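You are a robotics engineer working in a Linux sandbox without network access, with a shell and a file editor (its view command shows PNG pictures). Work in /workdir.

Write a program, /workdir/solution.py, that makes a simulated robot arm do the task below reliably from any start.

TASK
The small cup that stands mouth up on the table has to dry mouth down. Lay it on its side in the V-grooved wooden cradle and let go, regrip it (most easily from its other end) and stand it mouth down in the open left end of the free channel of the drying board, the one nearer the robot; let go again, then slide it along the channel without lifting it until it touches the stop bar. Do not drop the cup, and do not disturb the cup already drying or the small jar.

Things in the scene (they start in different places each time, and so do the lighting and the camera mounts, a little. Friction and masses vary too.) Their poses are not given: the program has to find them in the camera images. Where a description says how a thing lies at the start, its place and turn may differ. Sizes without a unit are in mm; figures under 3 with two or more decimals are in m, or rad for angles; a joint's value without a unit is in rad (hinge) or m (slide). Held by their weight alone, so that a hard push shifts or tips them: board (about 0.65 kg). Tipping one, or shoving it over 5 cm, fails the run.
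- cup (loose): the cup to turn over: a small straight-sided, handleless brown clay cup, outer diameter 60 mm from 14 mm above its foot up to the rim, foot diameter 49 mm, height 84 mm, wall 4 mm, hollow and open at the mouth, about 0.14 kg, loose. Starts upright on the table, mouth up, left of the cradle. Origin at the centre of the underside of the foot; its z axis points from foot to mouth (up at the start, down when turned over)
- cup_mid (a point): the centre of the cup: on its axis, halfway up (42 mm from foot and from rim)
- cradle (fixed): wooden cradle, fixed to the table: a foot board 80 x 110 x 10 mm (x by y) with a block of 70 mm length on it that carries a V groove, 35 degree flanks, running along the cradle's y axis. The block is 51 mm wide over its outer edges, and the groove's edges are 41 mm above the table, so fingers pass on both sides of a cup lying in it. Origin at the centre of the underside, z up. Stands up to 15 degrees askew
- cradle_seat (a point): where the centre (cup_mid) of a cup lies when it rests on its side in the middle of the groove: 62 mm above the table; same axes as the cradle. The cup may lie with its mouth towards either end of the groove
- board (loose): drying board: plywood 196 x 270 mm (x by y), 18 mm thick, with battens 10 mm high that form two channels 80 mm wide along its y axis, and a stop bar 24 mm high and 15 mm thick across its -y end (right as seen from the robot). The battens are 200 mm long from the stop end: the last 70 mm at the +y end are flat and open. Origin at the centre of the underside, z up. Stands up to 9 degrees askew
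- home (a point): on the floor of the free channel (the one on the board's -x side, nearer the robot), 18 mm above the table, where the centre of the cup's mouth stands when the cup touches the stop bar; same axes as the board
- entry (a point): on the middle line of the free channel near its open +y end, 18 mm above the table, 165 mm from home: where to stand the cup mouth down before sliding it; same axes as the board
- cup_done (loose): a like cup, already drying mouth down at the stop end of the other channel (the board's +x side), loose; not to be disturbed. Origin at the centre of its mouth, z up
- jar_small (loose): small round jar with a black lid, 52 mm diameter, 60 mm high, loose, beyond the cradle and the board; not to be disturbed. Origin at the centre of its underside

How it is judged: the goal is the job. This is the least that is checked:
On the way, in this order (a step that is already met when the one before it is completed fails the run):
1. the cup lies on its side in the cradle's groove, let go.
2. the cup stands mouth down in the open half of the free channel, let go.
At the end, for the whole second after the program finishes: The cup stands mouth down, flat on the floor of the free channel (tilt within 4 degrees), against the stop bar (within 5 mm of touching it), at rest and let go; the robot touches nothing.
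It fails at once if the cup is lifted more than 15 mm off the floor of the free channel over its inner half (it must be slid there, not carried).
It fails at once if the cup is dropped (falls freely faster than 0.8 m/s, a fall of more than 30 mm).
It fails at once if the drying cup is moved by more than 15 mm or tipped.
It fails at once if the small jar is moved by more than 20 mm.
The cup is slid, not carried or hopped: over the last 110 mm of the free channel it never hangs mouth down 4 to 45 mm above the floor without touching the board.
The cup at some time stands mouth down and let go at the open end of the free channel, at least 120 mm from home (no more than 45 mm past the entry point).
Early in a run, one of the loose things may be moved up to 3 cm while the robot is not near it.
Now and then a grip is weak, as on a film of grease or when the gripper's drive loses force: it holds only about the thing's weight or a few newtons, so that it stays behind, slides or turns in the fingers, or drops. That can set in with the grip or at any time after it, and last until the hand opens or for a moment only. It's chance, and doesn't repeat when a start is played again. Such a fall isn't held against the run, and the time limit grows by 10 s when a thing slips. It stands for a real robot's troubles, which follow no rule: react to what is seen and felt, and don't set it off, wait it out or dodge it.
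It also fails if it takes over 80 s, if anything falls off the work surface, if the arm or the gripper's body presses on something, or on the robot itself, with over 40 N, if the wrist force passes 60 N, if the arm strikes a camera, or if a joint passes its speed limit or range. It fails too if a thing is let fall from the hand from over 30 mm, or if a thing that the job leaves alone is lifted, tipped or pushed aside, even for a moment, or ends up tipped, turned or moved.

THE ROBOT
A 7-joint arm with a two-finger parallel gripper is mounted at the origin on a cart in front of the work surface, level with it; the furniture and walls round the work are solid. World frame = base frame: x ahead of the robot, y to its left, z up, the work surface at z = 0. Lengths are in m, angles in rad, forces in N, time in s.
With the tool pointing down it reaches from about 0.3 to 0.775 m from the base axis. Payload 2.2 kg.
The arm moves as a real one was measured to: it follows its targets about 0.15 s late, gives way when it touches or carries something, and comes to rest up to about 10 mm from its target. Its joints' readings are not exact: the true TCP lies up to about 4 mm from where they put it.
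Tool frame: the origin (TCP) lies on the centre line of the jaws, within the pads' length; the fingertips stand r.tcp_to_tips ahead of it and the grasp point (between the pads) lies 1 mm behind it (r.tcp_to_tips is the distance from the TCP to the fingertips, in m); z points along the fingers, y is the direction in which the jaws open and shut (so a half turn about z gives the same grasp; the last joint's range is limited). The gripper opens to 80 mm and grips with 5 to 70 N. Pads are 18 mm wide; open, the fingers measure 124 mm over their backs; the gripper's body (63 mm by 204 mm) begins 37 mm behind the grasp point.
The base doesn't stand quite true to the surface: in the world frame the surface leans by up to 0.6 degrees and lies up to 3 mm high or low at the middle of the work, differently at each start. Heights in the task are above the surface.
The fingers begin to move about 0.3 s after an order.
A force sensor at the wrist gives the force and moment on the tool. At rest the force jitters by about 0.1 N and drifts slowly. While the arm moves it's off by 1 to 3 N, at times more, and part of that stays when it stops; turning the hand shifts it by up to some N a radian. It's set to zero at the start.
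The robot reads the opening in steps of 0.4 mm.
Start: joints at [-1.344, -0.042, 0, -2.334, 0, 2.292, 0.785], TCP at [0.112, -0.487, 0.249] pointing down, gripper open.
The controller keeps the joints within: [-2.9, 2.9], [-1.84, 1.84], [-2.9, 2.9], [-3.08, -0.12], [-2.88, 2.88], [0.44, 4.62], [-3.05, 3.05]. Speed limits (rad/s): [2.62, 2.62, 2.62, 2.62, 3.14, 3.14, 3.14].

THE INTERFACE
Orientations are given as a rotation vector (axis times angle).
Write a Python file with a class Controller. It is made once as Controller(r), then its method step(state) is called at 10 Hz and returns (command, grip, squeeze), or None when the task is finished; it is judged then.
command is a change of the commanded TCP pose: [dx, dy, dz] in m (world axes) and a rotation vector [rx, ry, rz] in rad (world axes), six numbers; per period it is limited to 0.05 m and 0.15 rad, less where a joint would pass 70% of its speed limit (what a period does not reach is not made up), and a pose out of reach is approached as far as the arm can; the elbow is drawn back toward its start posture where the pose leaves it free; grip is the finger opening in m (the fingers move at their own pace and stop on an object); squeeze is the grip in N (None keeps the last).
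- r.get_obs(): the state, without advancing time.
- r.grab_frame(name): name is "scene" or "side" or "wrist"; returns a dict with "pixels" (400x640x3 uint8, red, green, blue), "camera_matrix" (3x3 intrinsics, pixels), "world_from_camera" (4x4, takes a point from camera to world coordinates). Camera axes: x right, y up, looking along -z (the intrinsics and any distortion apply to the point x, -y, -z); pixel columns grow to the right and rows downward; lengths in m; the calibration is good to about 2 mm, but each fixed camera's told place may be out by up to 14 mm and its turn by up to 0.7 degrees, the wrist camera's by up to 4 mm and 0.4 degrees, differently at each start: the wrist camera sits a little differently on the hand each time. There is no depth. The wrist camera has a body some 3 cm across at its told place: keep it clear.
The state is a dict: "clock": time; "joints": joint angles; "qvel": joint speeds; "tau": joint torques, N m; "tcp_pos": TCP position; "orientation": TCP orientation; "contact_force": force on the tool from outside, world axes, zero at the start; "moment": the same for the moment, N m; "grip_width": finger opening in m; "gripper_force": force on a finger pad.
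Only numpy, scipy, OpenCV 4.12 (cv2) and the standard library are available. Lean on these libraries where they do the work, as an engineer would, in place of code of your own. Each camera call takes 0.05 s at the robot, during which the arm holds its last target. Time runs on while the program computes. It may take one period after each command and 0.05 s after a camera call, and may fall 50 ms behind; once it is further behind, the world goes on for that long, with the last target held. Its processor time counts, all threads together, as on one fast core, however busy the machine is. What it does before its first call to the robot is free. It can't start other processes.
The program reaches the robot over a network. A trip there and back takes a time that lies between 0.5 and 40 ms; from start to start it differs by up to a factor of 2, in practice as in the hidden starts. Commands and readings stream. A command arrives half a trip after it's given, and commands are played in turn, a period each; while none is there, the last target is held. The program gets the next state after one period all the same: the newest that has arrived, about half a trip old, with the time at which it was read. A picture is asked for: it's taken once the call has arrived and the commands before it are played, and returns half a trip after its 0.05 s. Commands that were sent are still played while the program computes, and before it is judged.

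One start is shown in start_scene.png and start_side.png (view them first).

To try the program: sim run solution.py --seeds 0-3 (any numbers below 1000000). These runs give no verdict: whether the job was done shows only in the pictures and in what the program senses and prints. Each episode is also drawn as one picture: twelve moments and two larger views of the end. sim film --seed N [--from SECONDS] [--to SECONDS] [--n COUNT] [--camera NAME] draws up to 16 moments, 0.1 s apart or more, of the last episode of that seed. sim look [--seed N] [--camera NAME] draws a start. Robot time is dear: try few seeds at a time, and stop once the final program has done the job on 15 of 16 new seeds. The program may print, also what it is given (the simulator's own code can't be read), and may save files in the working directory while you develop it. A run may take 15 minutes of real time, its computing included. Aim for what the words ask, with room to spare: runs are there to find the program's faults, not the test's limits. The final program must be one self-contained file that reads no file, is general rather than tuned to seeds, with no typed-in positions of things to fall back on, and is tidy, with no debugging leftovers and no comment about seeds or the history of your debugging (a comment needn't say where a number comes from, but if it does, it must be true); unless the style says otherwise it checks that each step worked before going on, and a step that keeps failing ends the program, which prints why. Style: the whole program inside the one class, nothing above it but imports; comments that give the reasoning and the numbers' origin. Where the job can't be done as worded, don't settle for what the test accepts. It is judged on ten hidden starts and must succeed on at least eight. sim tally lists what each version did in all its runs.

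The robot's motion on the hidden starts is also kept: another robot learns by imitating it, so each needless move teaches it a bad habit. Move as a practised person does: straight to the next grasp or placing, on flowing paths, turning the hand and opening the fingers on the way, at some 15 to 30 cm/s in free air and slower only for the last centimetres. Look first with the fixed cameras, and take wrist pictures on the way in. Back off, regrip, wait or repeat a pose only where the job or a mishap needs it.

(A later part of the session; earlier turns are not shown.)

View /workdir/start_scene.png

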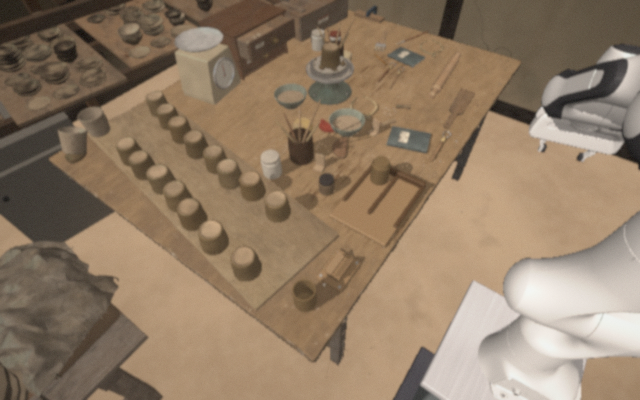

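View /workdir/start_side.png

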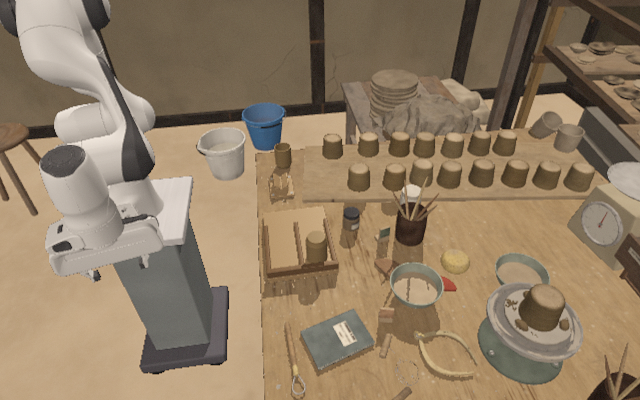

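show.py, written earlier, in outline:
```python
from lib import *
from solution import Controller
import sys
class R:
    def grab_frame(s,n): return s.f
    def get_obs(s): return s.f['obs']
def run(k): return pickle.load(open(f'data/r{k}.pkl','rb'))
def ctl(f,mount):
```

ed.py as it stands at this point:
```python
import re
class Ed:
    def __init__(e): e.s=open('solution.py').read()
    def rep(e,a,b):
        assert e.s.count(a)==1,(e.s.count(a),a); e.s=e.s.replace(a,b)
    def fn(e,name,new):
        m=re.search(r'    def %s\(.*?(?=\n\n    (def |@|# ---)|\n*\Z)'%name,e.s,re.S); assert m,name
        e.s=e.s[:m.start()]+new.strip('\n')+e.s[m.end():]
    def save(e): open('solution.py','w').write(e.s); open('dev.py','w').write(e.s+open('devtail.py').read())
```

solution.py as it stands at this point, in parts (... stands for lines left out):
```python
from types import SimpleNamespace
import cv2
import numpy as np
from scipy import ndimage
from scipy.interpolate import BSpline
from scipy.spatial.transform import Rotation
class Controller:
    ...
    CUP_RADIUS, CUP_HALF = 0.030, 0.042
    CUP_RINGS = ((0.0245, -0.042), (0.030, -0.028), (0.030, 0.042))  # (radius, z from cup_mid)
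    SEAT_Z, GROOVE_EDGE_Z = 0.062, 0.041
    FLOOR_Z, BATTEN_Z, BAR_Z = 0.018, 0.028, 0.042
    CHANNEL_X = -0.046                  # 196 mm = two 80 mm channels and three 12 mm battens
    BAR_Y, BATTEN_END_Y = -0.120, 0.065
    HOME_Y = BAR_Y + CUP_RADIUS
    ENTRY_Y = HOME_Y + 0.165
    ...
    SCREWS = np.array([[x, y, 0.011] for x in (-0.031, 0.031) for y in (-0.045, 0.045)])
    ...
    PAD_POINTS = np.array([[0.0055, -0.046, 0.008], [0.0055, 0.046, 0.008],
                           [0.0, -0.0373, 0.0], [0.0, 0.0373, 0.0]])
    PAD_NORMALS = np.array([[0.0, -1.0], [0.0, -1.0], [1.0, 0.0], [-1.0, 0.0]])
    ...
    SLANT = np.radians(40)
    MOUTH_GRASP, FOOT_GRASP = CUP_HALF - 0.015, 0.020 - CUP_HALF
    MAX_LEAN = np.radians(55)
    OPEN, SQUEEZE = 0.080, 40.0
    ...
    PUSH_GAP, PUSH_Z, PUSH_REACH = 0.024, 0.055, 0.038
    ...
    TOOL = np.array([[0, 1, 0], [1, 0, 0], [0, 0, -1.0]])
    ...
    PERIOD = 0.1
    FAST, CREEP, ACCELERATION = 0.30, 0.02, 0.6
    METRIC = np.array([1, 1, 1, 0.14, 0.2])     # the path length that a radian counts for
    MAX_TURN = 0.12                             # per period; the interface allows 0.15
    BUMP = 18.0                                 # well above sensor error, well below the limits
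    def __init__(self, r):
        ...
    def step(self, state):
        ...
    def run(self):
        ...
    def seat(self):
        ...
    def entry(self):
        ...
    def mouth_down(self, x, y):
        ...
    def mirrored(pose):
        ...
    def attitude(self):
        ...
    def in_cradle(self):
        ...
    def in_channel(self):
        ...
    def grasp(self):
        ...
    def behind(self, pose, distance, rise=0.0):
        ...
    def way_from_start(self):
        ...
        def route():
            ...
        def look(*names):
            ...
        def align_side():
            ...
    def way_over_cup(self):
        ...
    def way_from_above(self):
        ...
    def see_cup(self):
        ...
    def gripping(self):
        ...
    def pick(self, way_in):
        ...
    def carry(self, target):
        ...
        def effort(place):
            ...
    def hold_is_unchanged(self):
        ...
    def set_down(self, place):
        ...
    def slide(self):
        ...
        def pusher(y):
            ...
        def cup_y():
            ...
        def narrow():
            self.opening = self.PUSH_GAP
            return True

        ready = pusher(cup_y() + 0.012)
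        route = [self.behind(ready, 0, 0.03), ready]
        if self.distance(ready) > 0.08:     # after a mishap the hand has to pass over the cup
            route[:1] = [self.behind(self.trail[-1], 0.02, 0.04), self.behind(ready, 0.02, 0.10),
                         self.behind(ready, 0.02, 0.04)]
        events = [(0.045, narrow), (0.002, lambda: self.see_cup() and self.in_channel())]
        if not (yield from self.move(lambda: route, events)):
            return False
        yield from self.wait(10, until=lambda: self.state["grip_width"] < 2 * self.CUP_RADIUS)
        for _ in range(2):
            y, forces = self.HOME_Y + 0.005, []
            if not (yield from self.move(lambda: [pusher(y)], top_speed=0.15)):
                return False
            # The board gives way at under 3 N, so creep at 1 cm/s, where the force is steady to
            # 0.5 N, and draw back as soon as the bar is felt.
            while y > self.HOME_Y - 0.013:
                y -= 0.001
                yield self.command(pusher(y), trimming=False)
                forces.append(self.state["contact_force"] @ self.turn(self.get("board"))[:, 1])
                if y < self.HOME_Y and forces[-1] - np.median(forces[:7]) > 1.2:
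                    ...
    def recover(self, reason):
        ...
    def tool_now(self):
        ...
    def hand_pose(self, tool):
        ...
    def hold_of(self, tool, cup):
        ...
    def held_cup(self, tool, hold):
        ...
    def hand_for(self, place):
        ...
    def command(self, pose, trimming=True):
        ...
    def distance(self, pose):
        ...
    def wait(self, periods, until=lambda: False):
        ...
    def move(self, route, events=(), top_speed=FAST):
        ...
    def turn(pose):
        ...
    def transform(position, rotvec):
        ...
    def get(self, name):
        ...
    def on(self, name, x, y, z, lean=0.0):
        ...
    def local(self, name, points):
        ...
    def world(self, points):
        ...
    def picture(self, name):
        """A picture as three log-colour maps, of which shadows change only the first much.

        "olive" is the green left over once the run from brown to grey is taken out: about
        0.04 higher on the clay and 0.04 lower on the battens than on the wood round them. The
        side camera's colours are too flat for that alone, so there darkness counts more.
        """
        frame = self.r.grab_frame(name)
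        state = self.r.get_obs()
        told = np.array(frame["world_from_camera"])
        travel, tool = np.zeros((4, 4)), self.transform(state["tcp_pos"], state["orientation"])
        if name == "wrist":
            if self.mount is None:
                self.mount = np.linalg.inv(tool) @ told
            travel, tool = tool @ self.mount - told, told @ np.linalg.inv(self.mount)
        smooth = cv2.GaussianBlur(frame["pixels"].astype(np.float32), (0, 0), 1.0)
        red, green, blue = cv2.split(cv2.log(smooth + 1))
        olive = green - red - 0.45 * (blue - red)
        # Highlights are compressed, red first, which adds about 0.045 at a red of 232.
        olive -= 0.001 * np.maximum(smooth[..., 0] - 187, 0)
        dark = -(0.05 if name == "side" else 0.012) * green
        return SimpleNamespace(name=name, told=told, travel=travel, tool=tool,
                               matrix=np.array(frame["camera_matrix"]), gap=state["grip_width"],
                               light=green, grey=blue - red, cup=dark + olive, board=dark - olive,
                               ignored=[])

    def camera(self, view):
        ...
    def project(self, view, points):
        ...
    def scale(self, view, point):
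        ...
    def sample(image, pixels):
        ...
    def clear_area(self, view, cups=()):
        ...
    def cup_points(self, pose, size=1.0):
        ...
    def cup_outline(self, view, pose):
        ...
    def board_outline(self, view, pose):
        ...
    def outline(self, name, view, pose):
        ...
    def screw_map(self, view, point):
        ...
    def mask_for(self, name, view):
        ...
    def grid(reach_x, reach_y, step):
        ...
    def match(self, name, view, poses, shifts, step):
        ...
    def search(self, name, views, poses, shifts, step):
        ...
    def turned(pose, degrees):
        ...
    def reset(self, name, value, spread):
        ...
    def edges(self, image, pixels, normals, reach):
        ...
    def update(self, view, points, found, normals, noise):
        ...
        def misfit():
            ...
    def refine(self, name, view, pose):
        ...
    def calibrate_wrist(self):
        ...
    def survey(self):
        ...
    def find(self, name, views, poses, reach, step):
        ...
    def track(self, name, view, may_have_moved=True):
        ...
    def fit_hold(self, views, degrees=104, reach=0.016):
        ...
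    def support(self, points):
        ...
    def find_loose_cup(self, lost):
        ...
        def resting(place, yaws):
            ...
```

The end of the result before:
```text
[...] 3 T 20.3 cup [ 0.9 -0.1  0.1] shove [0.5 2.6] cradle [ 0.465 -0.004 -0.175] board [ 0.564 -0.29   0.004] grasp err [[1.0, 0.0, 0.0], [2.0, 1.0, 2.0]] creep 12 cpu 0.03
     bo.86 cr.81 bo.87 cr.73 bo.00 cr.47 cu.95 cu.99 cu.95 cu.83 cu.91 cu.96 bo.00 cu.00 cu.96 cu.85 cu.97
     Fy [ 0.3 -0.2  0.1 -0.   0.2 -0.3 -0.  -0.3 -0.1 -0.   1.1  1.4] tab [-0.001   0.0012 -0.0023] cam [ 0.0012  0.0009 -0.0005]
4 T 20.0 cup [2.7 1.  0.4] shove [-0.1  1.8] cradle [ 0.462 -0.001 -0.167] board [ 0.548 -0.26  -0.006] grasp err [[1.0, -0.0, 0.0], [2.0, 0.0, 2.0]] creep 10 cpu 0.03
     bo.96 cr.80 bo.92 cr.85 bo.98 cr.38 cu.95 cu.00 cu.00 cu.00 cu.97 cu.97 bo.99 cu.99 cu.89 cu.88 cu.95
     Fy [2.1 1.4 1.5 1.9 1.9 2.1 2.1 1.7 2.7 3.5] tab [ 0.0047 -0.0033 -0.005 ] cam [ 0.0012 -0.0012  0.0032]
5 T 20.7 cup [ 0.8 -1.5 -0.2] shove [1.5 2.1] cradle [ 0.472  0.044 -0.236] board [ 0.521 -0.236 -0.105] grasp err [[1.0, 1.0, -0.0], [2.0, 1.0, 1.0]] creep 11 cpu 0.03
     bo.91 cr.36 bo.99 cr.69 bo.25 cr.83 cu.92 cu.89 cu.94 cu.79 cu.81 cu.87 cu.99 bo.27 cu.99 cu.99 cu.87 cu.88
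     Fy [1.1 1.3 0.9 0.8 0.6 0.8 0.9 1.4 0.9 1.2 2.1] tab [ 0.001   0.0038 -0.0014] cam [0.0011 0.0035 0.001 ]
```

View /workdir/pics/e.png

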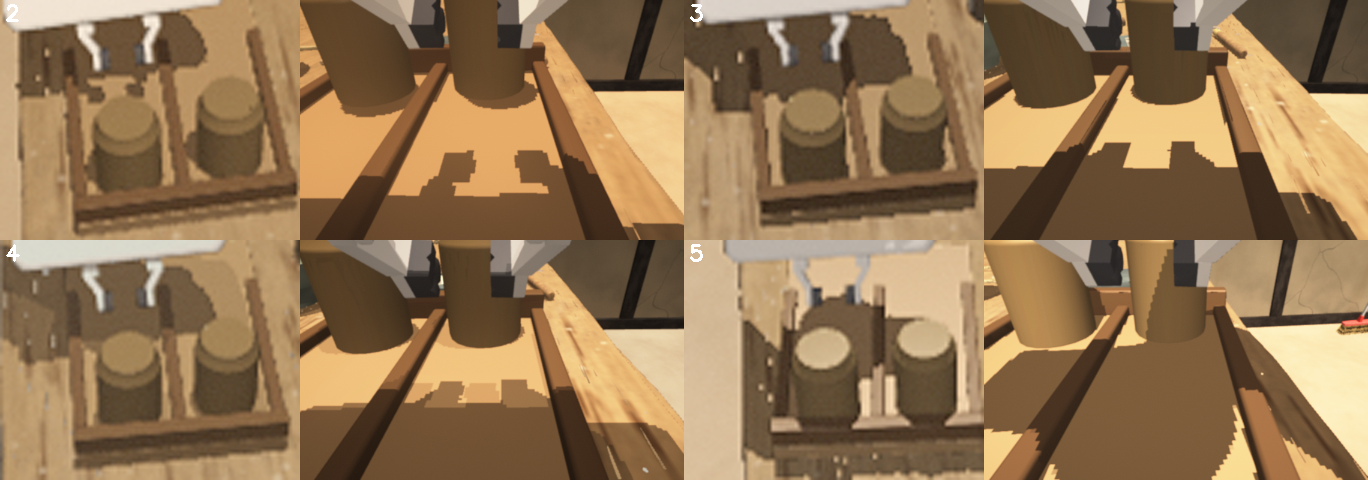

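```bash
cd /workdir; python3 show.py 2 l 17.8 19.8; cat > edit4.py <<'E'
from ed import *
e=Ed()
e.rep('''        # Highlights are compressed, red first, which adds about 0.045 at a red of 232.
        olive -= 0.001 * np.maximum(smooth[..., 0] - 187, 0)
''','''        # Bright wood turns olive too (by 0.045 at a red of 232) and must not pass for clay.
        glare = 0.001 * np.maximum(smooth[..., 0] - 187, 0)
''')
e.rep('''cup=dark + olive, board=dark - olive,
                               ignored=[])''','''cup=dark + olive - glare,
                               board=dark - olive, ignored=[])''')
e.rep("forces[-1] - np.median(forces[:7]) > 1.2","np.mean(forces[-2:]) - np.median(forces[:7]) > 0.8")
e.rep('''            # The board gives way at under 3 N, so creep at 1 cm/s, where the force is steady to
            # 0.5 N, and draw back as soon as the bar is felt.''','''            # A few newtons would shift the board, so creep at 1 cm/s, where the force is steady
            # to 0.5 N, and draw back as soon as the bar is felt.''')
e.save()
E
python3 edit4.py
cat > mkfault.py <<'E'
import sys
kind,n,tick=sys.argv[1],int(sys.argv[2]),int(sys.argv[3])
open('devf.py','w').write(open('solution.py').read()+open('devtail.py').read()+f'''
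Dev=Controller
class Controller(Dev):
    n=0;t=0;was=False;on_=False
    def step(s,st):
        if s.on_ and "{kind}"=="grease" and st["gripper_force"]>1: st=dict(st,gripper_force=40.)
        return super().step(st)
    def fault(s,c,st):
        now=s.phase.startswith("carry")
        if now and not s.was: s.n+=1;s.t=0
        s.was=now;s.t+=1
        s.on_=now and s.n=={n} and s.t>={tick}
        if s.on_:
            if "{kind}"=="drop": return (c[0],.068,c[2]) if s.t<{tick}+3 else c
            if "{kind}"=="blip": return (c[0],.0605,5) if s.t<{tick}+1 else c
            return c[0],c[1],5.
        return c
''')
E
for a in "grease 1 1 5" "drop 1 3 6" "drop 2 9 7"; do set -- $a; python3 mkfault.py $1 $2 $3; sim run devf.py --seeds $4; done
```

```text
17.84 slide/move     [ 477.9 -355.2   59.8] e [-2.5 10.7  2.1] [ 1. 40.] F [-1.4  3.6 -0.8] g 23.8 0 
17.94 slide/move     [ 479.  -359.5   58.8] e [-1.4  6.6  1.1] [ 1. 40.] F [-0.9  3.7 -0.9] g 23.8 0 
18.04 slide          [ 480.1 -362.3   58.1] e [-0.3  4.7  0.4] [ 1. 40.] F [-1.5  3.8 -1. ] g 23.8 0 
18.14 slide          [ 480.9 -364.    57.5] e [ 0.5  4.1 -0.2] [ 1. 40.] F [-1.4  3.3 -1. ] g 23.8 0 
18.24 slide          [ 481.3 -364.7   57.1] e [ 0.9  4.3 -0.6] [ 1. 40.] F [-1.5  3.6 -0.4] g 23.8 0 
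18.34 slide          [ 481.5 -365.3   57.1] e [ 1.1  4.8 -0.6] [ 1. 40.] F [-1.3  3.7 -0.8] g 23.8 0 
18.44 slide          [ 481.6 -366.    57.2] e [ 1.2  5.  -0.5] [ 1. 40.] F [-1.6  3.7 -0.5] g 23.8 0 
18.54 slide          [ 481.7 -366.9   57.2] e [ 1.3  5.1 -0.5] [ 1. 40.] F [-1.8  3.5 -0.6] g 23.8 0 
18.64 slide          [ 481.7 -367.9   57.2] e [ 1.2  5.1 -0.5] [ 1. 40.] F [-1.4  3.3 -0.7] g 23.8 0 
18.74 slide          [ 481.7 -369.    57.2] e [ 1.3  5.1 -0.5] [ 1. 40.] F [-1.8  3.4 -0.8] g 23.8 0 
18.84 slide          [ 481.7 -370.    57.2] e [ 1.3  5.1 -0.5] [ 1. 40.] F [-1.7  4.2 -0.8] g 23.8 0 
18.94 slide          [ 481.8 -370.3   57.1] e [ 1.4  5.8 -0.6] [ 1. 40.] F [-2.   4.7 -0.2] g 23.8 1 
19.04 slide          [ 481.9 -370.5   57.2] e [ 1.4  6.5 -0.5] [ 1. 40.] F [-1.9  4.5 -0.7] g 23.8 1 
19.14 slide          [ 482.  -371.1   57.2] e [ 1.5  6.9 -0.5] [ 1. 40.] F [-1.5  4.4 -0.7] g 23.8 1 
19.24 slide          [ 482.2 -372.1   57.2] e [ 1.8 -4.  -0.5] [ 1. 40.] F [-1.1  5.  -0.6] g 23.8 1 
19.34 slide/move     [ 482.4 -373.    57.2] e [  2.1 -10.9  -1.1] [ 1. 40.] F [-1.6  4.3 -0.8] g 23.8 1 
19.44 slide/move     [ 482.9 -372.3   56.9] e [  2.6 -21.6  -5.2] [ 1. 40.] F [-1.5  2.7 -1.2] g 23.8 0 
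19.54 slide/move     [ 483.9 -369.3   56.1] e [  3.8 -30.4 -13.7] [ 1. 40.] F [-1.8  1.5 -1.2] g 23.8 0 
19.64 slide/move     [ 485.8 -362.9   54.3] e [  5.8 -31.4 -21.9] [ 1. 40.] F [-3.   1.3 -0.6] g 23.8 0 
19.74 slide/move     [ 489.  -352.6   54.4] e [  9.  -26.  -26.9] [ 1. 40.] F [-1.9  2.1 -1.6] g 23.8 0 
seed 5: ran (21.42 s, 0.74 s of it while the program computed)
  peaks (forces smoothed over 0.04 s; joint_speed as a share of its limit): {'wrist_N': 6.03, 'joint_speed': 0.68}
  printed:
    The cup stands mouth down against the stop bar.
    log 6
seed 5 drawn, picture: /workdir/pics/film_22_5.png
1 run
seed 6: ran (26.63 s, 1.52 s of it while the program computed)
  peaks (forces smoothed over 0.04 s; joint_speed as a share of its limit): {'wrist_N': 3.66, 'joint_speed': 0.62}
  printed:
    Looking again: the cup slipped.
    The cup stands mouth down against the stop bar.
    log 7
seed 6 drawn, picture: /workdir/pics/film_23_6.png
1 run
seed 7: ran (33.04 s, 1.62 s of it while the program computed)
  peaks (forces smoothed over 0.04 s; joint_speed as a share of its limit): {'wrist_N': 4.87, 'joint_speed': 0.65}
  printed:
    Looking again: the cup slipped.
    The cup stands mouth down against the stop bar.
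    log 8
seed 7 drawn, picture: /workdir/pics/film_24_7.png
1 run
```

```bash
cd /workdir; python3 summ.py 6 8; python3 show.py 7 t 5 12; python3 show.py 8 tp 13 26
```

View /workdir/pics/o.png

```text
6 T 19.9 cup [ 0.4 -3.2  0.1] shove [0.2 0.4] cradle [ 0.433 -0.034 -0.234] board [ 0.493 -0.269 -0.081] grasp err [[1.0, 1.0, -0.0], [2.0, 1.0, 1.0]] creep 10 cpu 0.03
     bo.97 cr.83 bo.98 cr.85 bo.96 cr.38 cu.97 cu.00 cu.00 cu.95 cu.96 cu.91 bo.99 cu.00 cu.86 cu.62 cu.65
     Fy [-0.3 -0.2  0.  -0.2 -0.2  0.1 -0.3 -0.1  1.1  1.5] tab [ 0.0006 -0.0013  0.0037] cam [ 0.0006 -0.0023  0.0009]
7 T 25.1 cup [ 0.9 -2.3 -0.1] shove [0.4 0.7] cradle [ 0.472 -0.02  -0.088] board [ 0.53  -0.322  0.105] grasp err [[1.0, -1.0, 0.0], [2.0, -0.0, 1.0], [1.0, 0.0, 2.0]] creep 9 cpu 1.04
     bo.97 cr.66 bo.95 cr.86 bo.99 cr.79 cu.95 cu.00 cu.98 cu.84 cu.99 cu.99 cu.96 cu.97 bo.98 cu.00 cu.99 cu.89 cu.00
     Fy [-2.3 -2.5 -2.2 -2.2 -2.  -1.8 -2.1 -1.  -0.9] tab [ 0.0047 -0.0008 -0.0029] cam [ 0.0001  0.0014 -0.002 ]
8 T 31.6 cup [0.2 1.  0.1] shove [0.1 0.7] cradle [0.454 0.004 0.166] board [ 0.548 -0.296 -0.065] grasp err [[1.0, -0.0, 0.0], [1.0, 0.0, 3.0], [2.0, 1.0, 1.0], [1.0, -0.0, 3.0]] creep 10 cpu 1.07
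     bo.93 cr.87 bo.99 cr.81 bo.98 cr.41 cu.97 cu.00 cu.97 cu.98 cu.89 cu.96 bo.98 cu.00 cu.83 cu.98 bo.96 cu.95 cu.98 bo.97 cu.00 cu.95 cu.78 cu.86
     Fy [-0.1 -0.2  0.3  0.6  0.1  0.2 -0.2  0.1  0.6  1.6] tab [0.0031 0.0018 0.0001] cam [ 0.0027  0.001  -0.0001]
8.04 search cup [10, 10, 11, 12] 0.84 [0.5046 0.0789 0.042  0.     0.    ]
8.04    fit cup wrist 10 [0.505  0.079  0.0396 0.     0.    ] tab [ 0.0049 -0.0017 -0.0032] cam [ 0.      0.0013 -0.002 ] [0.0351]
8.04    fit cup side 11 [0.505  0.079  0.0395 0.     0.    ] tab [ 0.0049 -0.0017 -0.0032] cam [ 0.      0.0013 -0.002 ] [0.0357]
8.04    fit cup scene 12 [0.505  0.0788 0.0405 0.     0.    ] tab [ 0.0048 -0.0017 -0.0033] cam [ 0.0001  0.0013 -0.0021] [0.0109]
9.94 search cup [13] 0.99 [0.505  0.0788 0.0405 0.     0.    ]
9.94    fit cup wrist 13 [0.5062 0.0788 0.0407 0.     0.    ] tab [ 0.0048 -0.0016 -0.0032] cam [ 0.0001  0.0014 -0.0021] [0.002]
11.91 search cup [14] 0.99 [ 0.5174  0.0724  0.0593 -0.0049  0.0897]
13.52 search cup [14] 1.00 [ 0.4794 -0.0394  0.1073  0.1239  1.8252]
15.88 search cup [15, 15, 16, 17] 0.83 [ 0.5016 -0.1655  0.048  -0.1222  1.5708]
15.88    fit cup wrist 15 [ 0.5016 -0.1643  0.0459 -0.1352  1.5541] tab [ 0.0034  0.0011 -0.0004] cam [ 0.0027  0.0009 -0.0001] [0.0372]
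15.88    fit cup side 16 [ 0.5011 -0.1638  0.0474 -0.1344  1.5468] tab [ 0.0034  0.0011 -0.0003] cam [ 0.0027  0.0009 -0.0001] [0.0321]
15.88    fit cup scene 17 [ 0.5011 -0.1639  0.047  -0.1333  1.5507] tab [ 0.0035  0.0013 -0.0003] cam [ 0.0026  0.0009 -0.0001] [0.0362]
17.73 search cup [18] 0.98 [ 0.5011 -0.1639  0.047  -0.1333  1.5507]
17.73    fit cup wrist 18 [ 0.5014 -0.1647  0.0469 -0.1333  1.5507] tab [ 0.0034  0.0013 -0.0001] cam [ 0.0027  0.0009 -0.0001] [0.0474]
18.80 search board [19] 0.96 [ 0.5477 -0.296   0.     -0.0663  0.    ]
18.80    fit board side 19 [ 0.5477 -0.2982  0.     -0.0593  0.    ] tab [0.0034 0.0015 0.    ] cam [ 0.0027  0.0009 -0.0001] [0.0475]
18.80    fit board side 19 [ 0.5477 -0.2961  0.     -0.0661  0.    ] tab [0.0034 0.0016 0.0001] cam [ 0.0027  0.0009 -0.0001] [0.0494]
20.07 search cup [20] 0.95 [ 0.479  -0.046   0.1142  0.062   1.5656]
22.43 search cup [21] 0.98 [0.4541 0.0038 0.062  0.1658 1.5708]
22.43    fit cup wrist 21 [0.4554 0.0029 0.0613 0.1658 1.5708] tab [0.0031 0.0017 0.0002] cam [ 0.0027  0.001  -0.0001] [0.0475]
23.79 search board [22] 0.97 [ 0.5477 -0.2962  0.     -0.0656  0.    ]
23.79    fit board side 22 [ 0.5476 -0.2978  0.     -0.0607  0.    ] tab [0.0031 0.0018 0.0002] cam [ 0.0027  0.001  -0.0001] [0.0473]
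23.79    fit board side 22 [ 0.5477 -0.2962  0.     -0.0655  0.    ] tab [0.0031 0.0018 0.0003] cam [ 0.0027  0.001  -0.0001] [0.0486]
24.86 search cup [23] 1.00 [ 0.4791 -0.0395  0.1077  0.1218  1.817 ]
25.73 search cup [24] 0.95 [ 0.4914 -0.1609  0.1055 -0.0127  2.7333]
```

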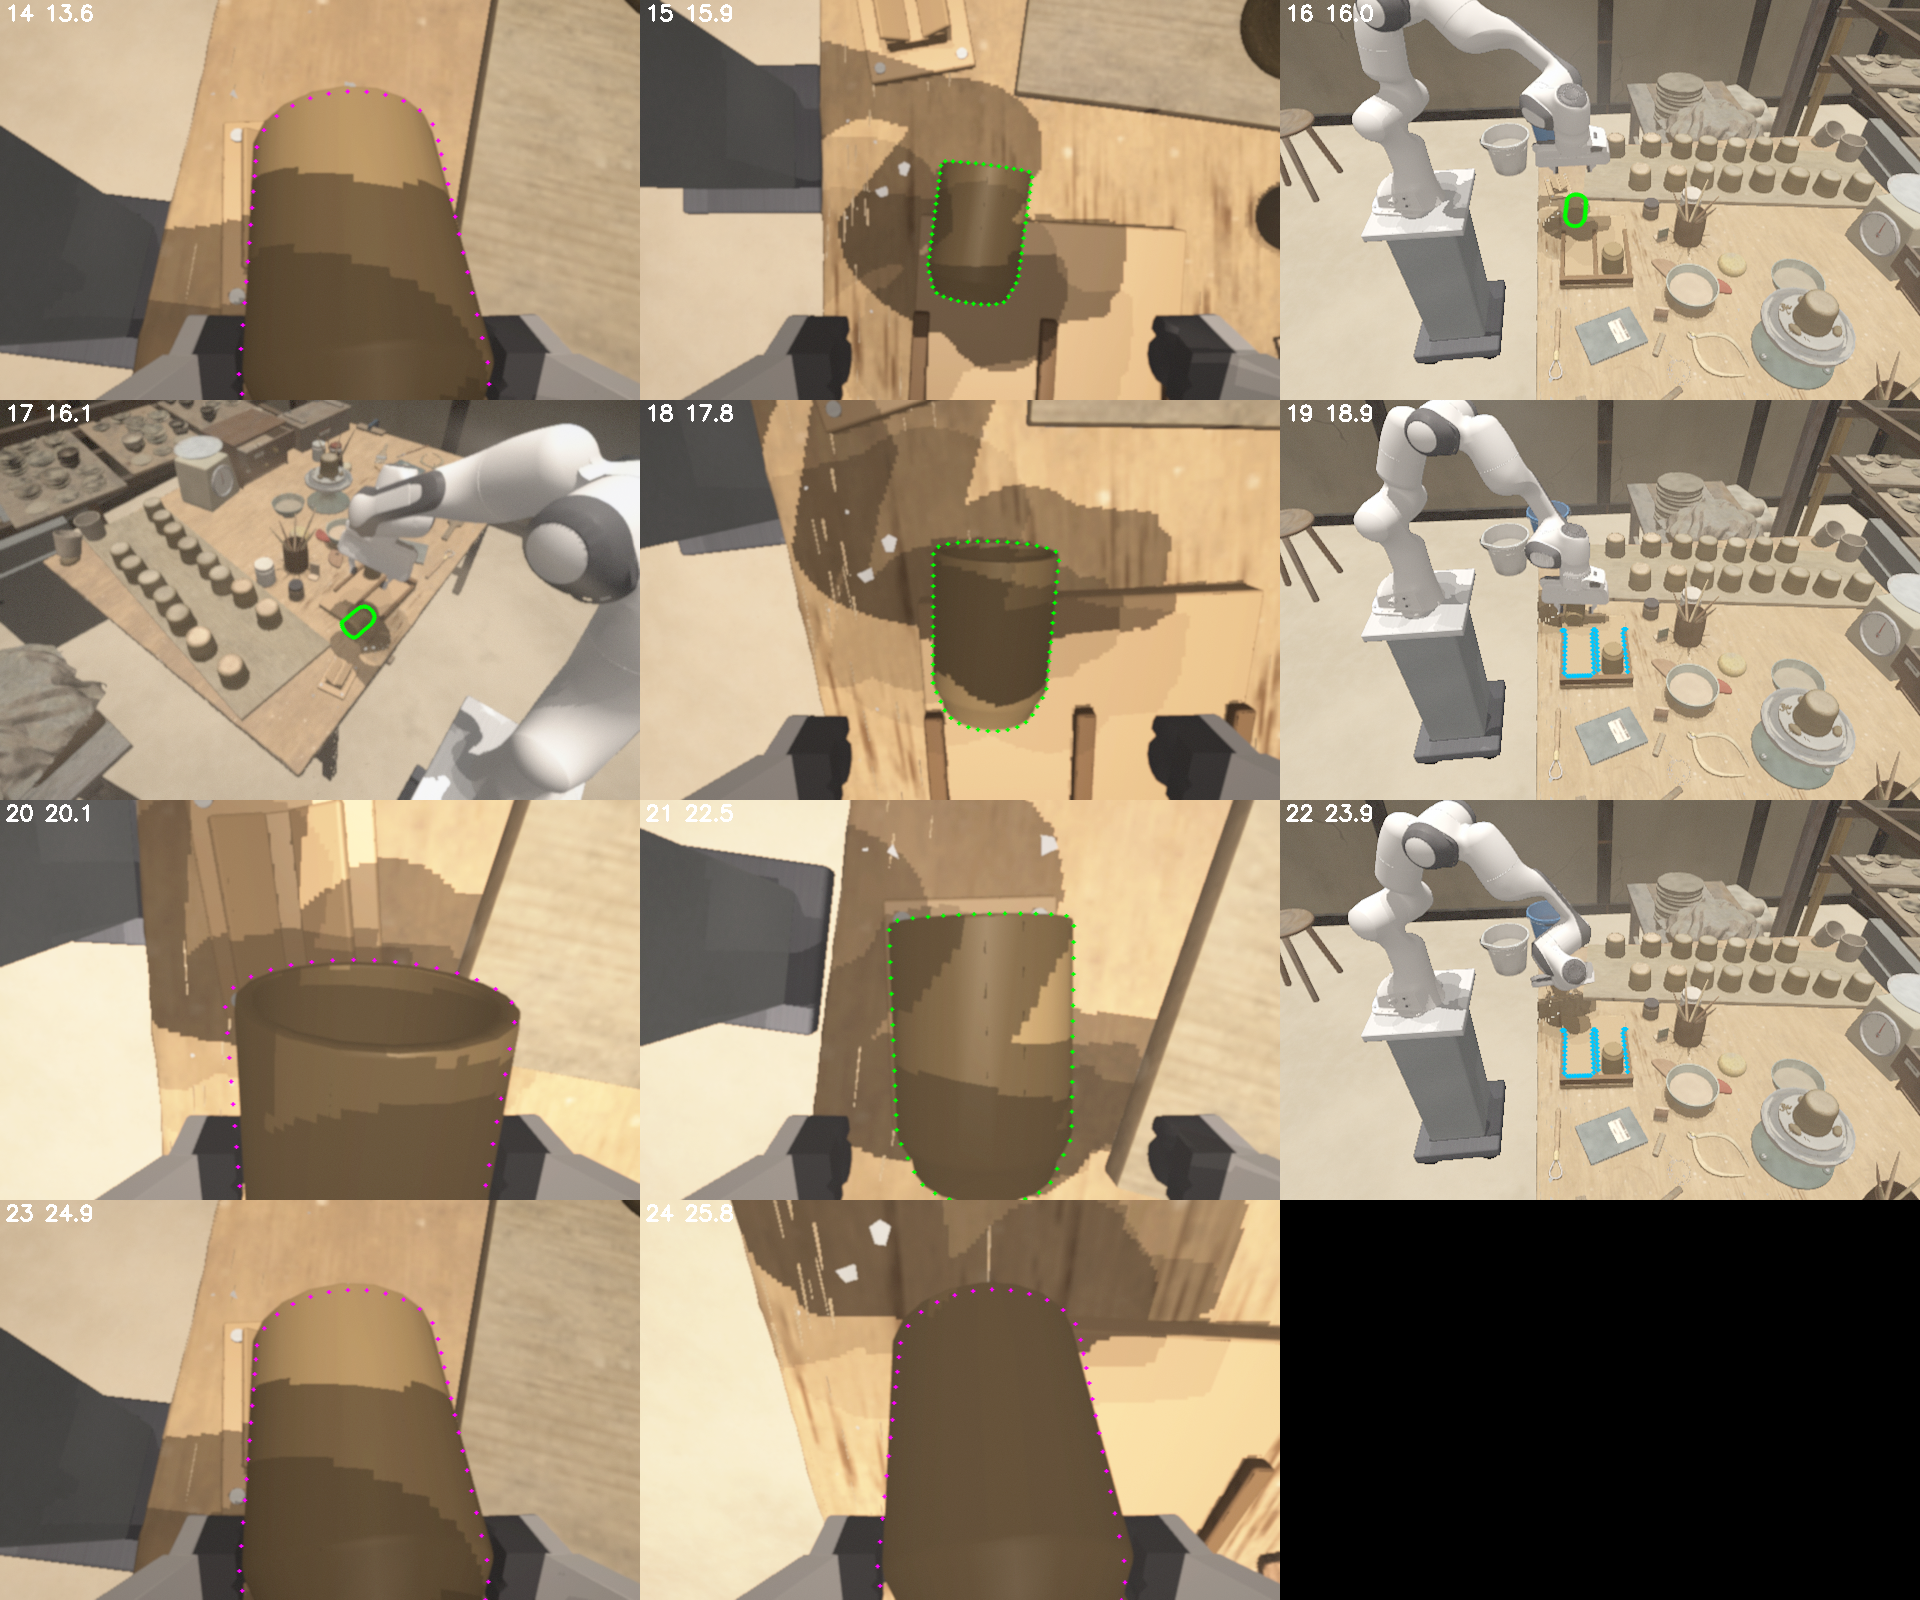

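```bash
cd /workdir; python3 - <<'E'
s=open('mkfault.py').read()
s=s.replace("    def fault(s,c,st):\n        now",'''    def grasp(s):
        g=super().grasp()
        if "{kind}"=="pivot" and s.n=={n}-1: g[4]+=np.radians({tick})
        return g
    def carry(s,t):
        if "{kind}"=="pivot" and s.n=={n}-1:
            a=np.radians({tick});x,z,l=s.hold;print("true hold",s.hold)
            s.hold=np.array([x*np.cos(a)-z*np.sin(a),z*np.cos(a)+x*np.sin(a),l+a]);print("believed",s.hold)
        return (yield from super().carry(t))
    def fit_hold(s,v,**k):
        r=super().fit_hold(v,**k)
        if len(v)>1: print("fit",r)
        return r
    def fault(s,c,st):
        now''').replace("        if s.on_:\n",'        if s.on_ and "{kind}"!="pivot":\n')
open('mkfault.py','w').write(s)
E
for a in "pivot 1 35 8" "drop 1 8 9" "drop 2 13 11"; do set -- $a; python3 mkfault.py $1 $2 $3; sim run devf.py --seeds $4; done; python3 summ.py 9 11
python3 -c "
from show import *
L,F,T,M=run(6);rows=[]
for i in (-4,-3):
  c,v=ctl(F[i],M)
  f=lambda a,s:np.repeat(np.clip(128+(a-np.median(a))*s,0,255).astype('u1')[...,None],3,2)
  rows.append(np.hstack([F[i]['pixels'],f(v.cup,1200)*c.clear_area(v)[...,None],f(v.grey,400)]))
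save('pics/o.png',cv2.resize(np.vstack(rows),None,fx=.8,fy=.8,interpolation=cv2.INTER_AREA))"
```

View /workdir/pics/o.png

```text
seed 8: ran (31.19 s, 1.81 s of it while the program computed)
  peaks (forces smoothed over 0.04 s; joint_speed as a share of its limit): {'wrist_N': 5.19, 'joint_speed': 0.62}
  printed:
    true hold [-0.002   0.0274  0.0794]
    believed [-0.0173  0.0214  0.6903]
    The grip gave way; putting the cup down.
    fit (np.float64(0.7549864678155809), array([-0.0034,  0.0273,  0.1318]))
    Looking again: the cup slipped.
    The cup stands mouth down against the stop bar.
    log 9
seed 8 drawn, picture: /workdir/pics/film_25_8.png
1 run
seed 9: ran (26.49 s, 1.74 s of it while the program computed)
  peaks (forces smoothed over 0.04 s; joint_speed as a share of its limit): {'wrist_N': 11.53, 'joint_speed': 0.61}
  printed:
    Looking again: the cup slipped.
    The cup stands mouth down against the stop bar.
    log 10
seed 9 drawn, picture: /workdir/pics/film_26_9.png
1 run
seed 11: ran (41.63 s, 3.52 s of it while the program computed)
  peaks (forces smoothed over 0.04 s; joint_speed as a share of its limit): {'wrist_N': 11.7, 'joint_speed': 0.6}
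  printed:
    The grip gave way; putting the cup down.
    fit (np.float64(0.6431884742592318), array([-0.0193,  0.0345,  0.5612]))
    Looking again: the cup slipped.
    Looking again: the cup slipped.
    The grip gave way; putting the cup down.
    fit (np.float64(0.8049067088535854), array([-0.0005,  0.0006,  1.5976]))
    Looking again: the cup slipped.
    The cup stands mouth down against the stop bar.
    log 11
seed 11 drawn, picture: /workdir/pics/film_27_11.png
1 run
9 T 29.6 cup [ 1.1  0.1 -0.4] shove [0.3 1.3] cradle [ 0.47   0.027 -0.068] board [ 0.497 -0.238 -0.074] grasp err [[1.0, -0.0, 0.0], [1.0, 1.0, 0.0], [2.0, 1.0, 2.0]] creep 10 cpu 1.01
     bo.99 cr.18 bo.00 cr.28 bo.95 cr.79 cu.77 cu.97 cu.97 cu.24 cu.71 cu.75 cu.62 cu.65 cu.72 cu.94 cu.72 cu.86 cu.62 cu.69 cu.91 bo.88 cu.96 cu.71 cu.78 cu.67 cu.75
     Fy [3.1 3.  3.5 3.3 3.1 3.3 3.4 3.2 4.4 4.3] tab [ 0.0018 -0.0005 -0.0065] cam [ 0.0029  0.0016 -0.0002]
10 T 25.0 cup [0.9 0.8 0.1] shove [0.2 0.7] cradle [0.463 0.007 0.218] board [ 0.494 -0.299 -0.13 ] grasp err [[1.0, -1.0, 0.0], [1.0, 1.0, 0.0], [1.0, -1.0, 3.0]] creep 11 cpu 1.03
     bo.87 cr.66 bo.93 cr.80 bo.93 cr.58 cu.88 cu.93 cu.92 cu.94 cu.91 cu.96 bo.95 cu.94 cu.98 bo.90 cu.00 cu.96 cu.79 cu.94
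     Fy [-0.   0.6  1.   0.9  1.   1.1  1.   1.1  1.2  2.1  2.3] tab [ 0.0015 -0.0013 -0.007 ] cam [-0.0002  0.0012 -0.0002]
11 T 40.1 cup [2.2 0.4 0.2] shove [ 0.2 -0.1] cradle [ 0.459 -0.038 -0.193] board [ 0.568 -0.337 -0.004] grasp err [[1.0, 1.0, 0.0], [1.0, -0.0, 0.0], [1.0, 1.0, 1.0], [1.0, 1.0, 0.0], [1.0, 0.0, 2.0]] creep 8 cpu 1.13
     bo.91 cr.67 bo.95 cr.88 bo.99 cr.92 cu.94 cu.98 cu.99 cu.64 cu.90 cu.00 cu.99 cu.90 cu.00 bo.99 cu.80 cu.90 cu.00 bo.99 cu.71 cu.76 cu.98 bo.99 cu.99 cu.98 cu.90 cu.98
     Fy [2.4 2.1 1.7 1.8 2.8 1.8 3.6 3.6] tab [-0.0023  0.0064 -0.0076] cam [0.001  0.0031 0.0024]
```

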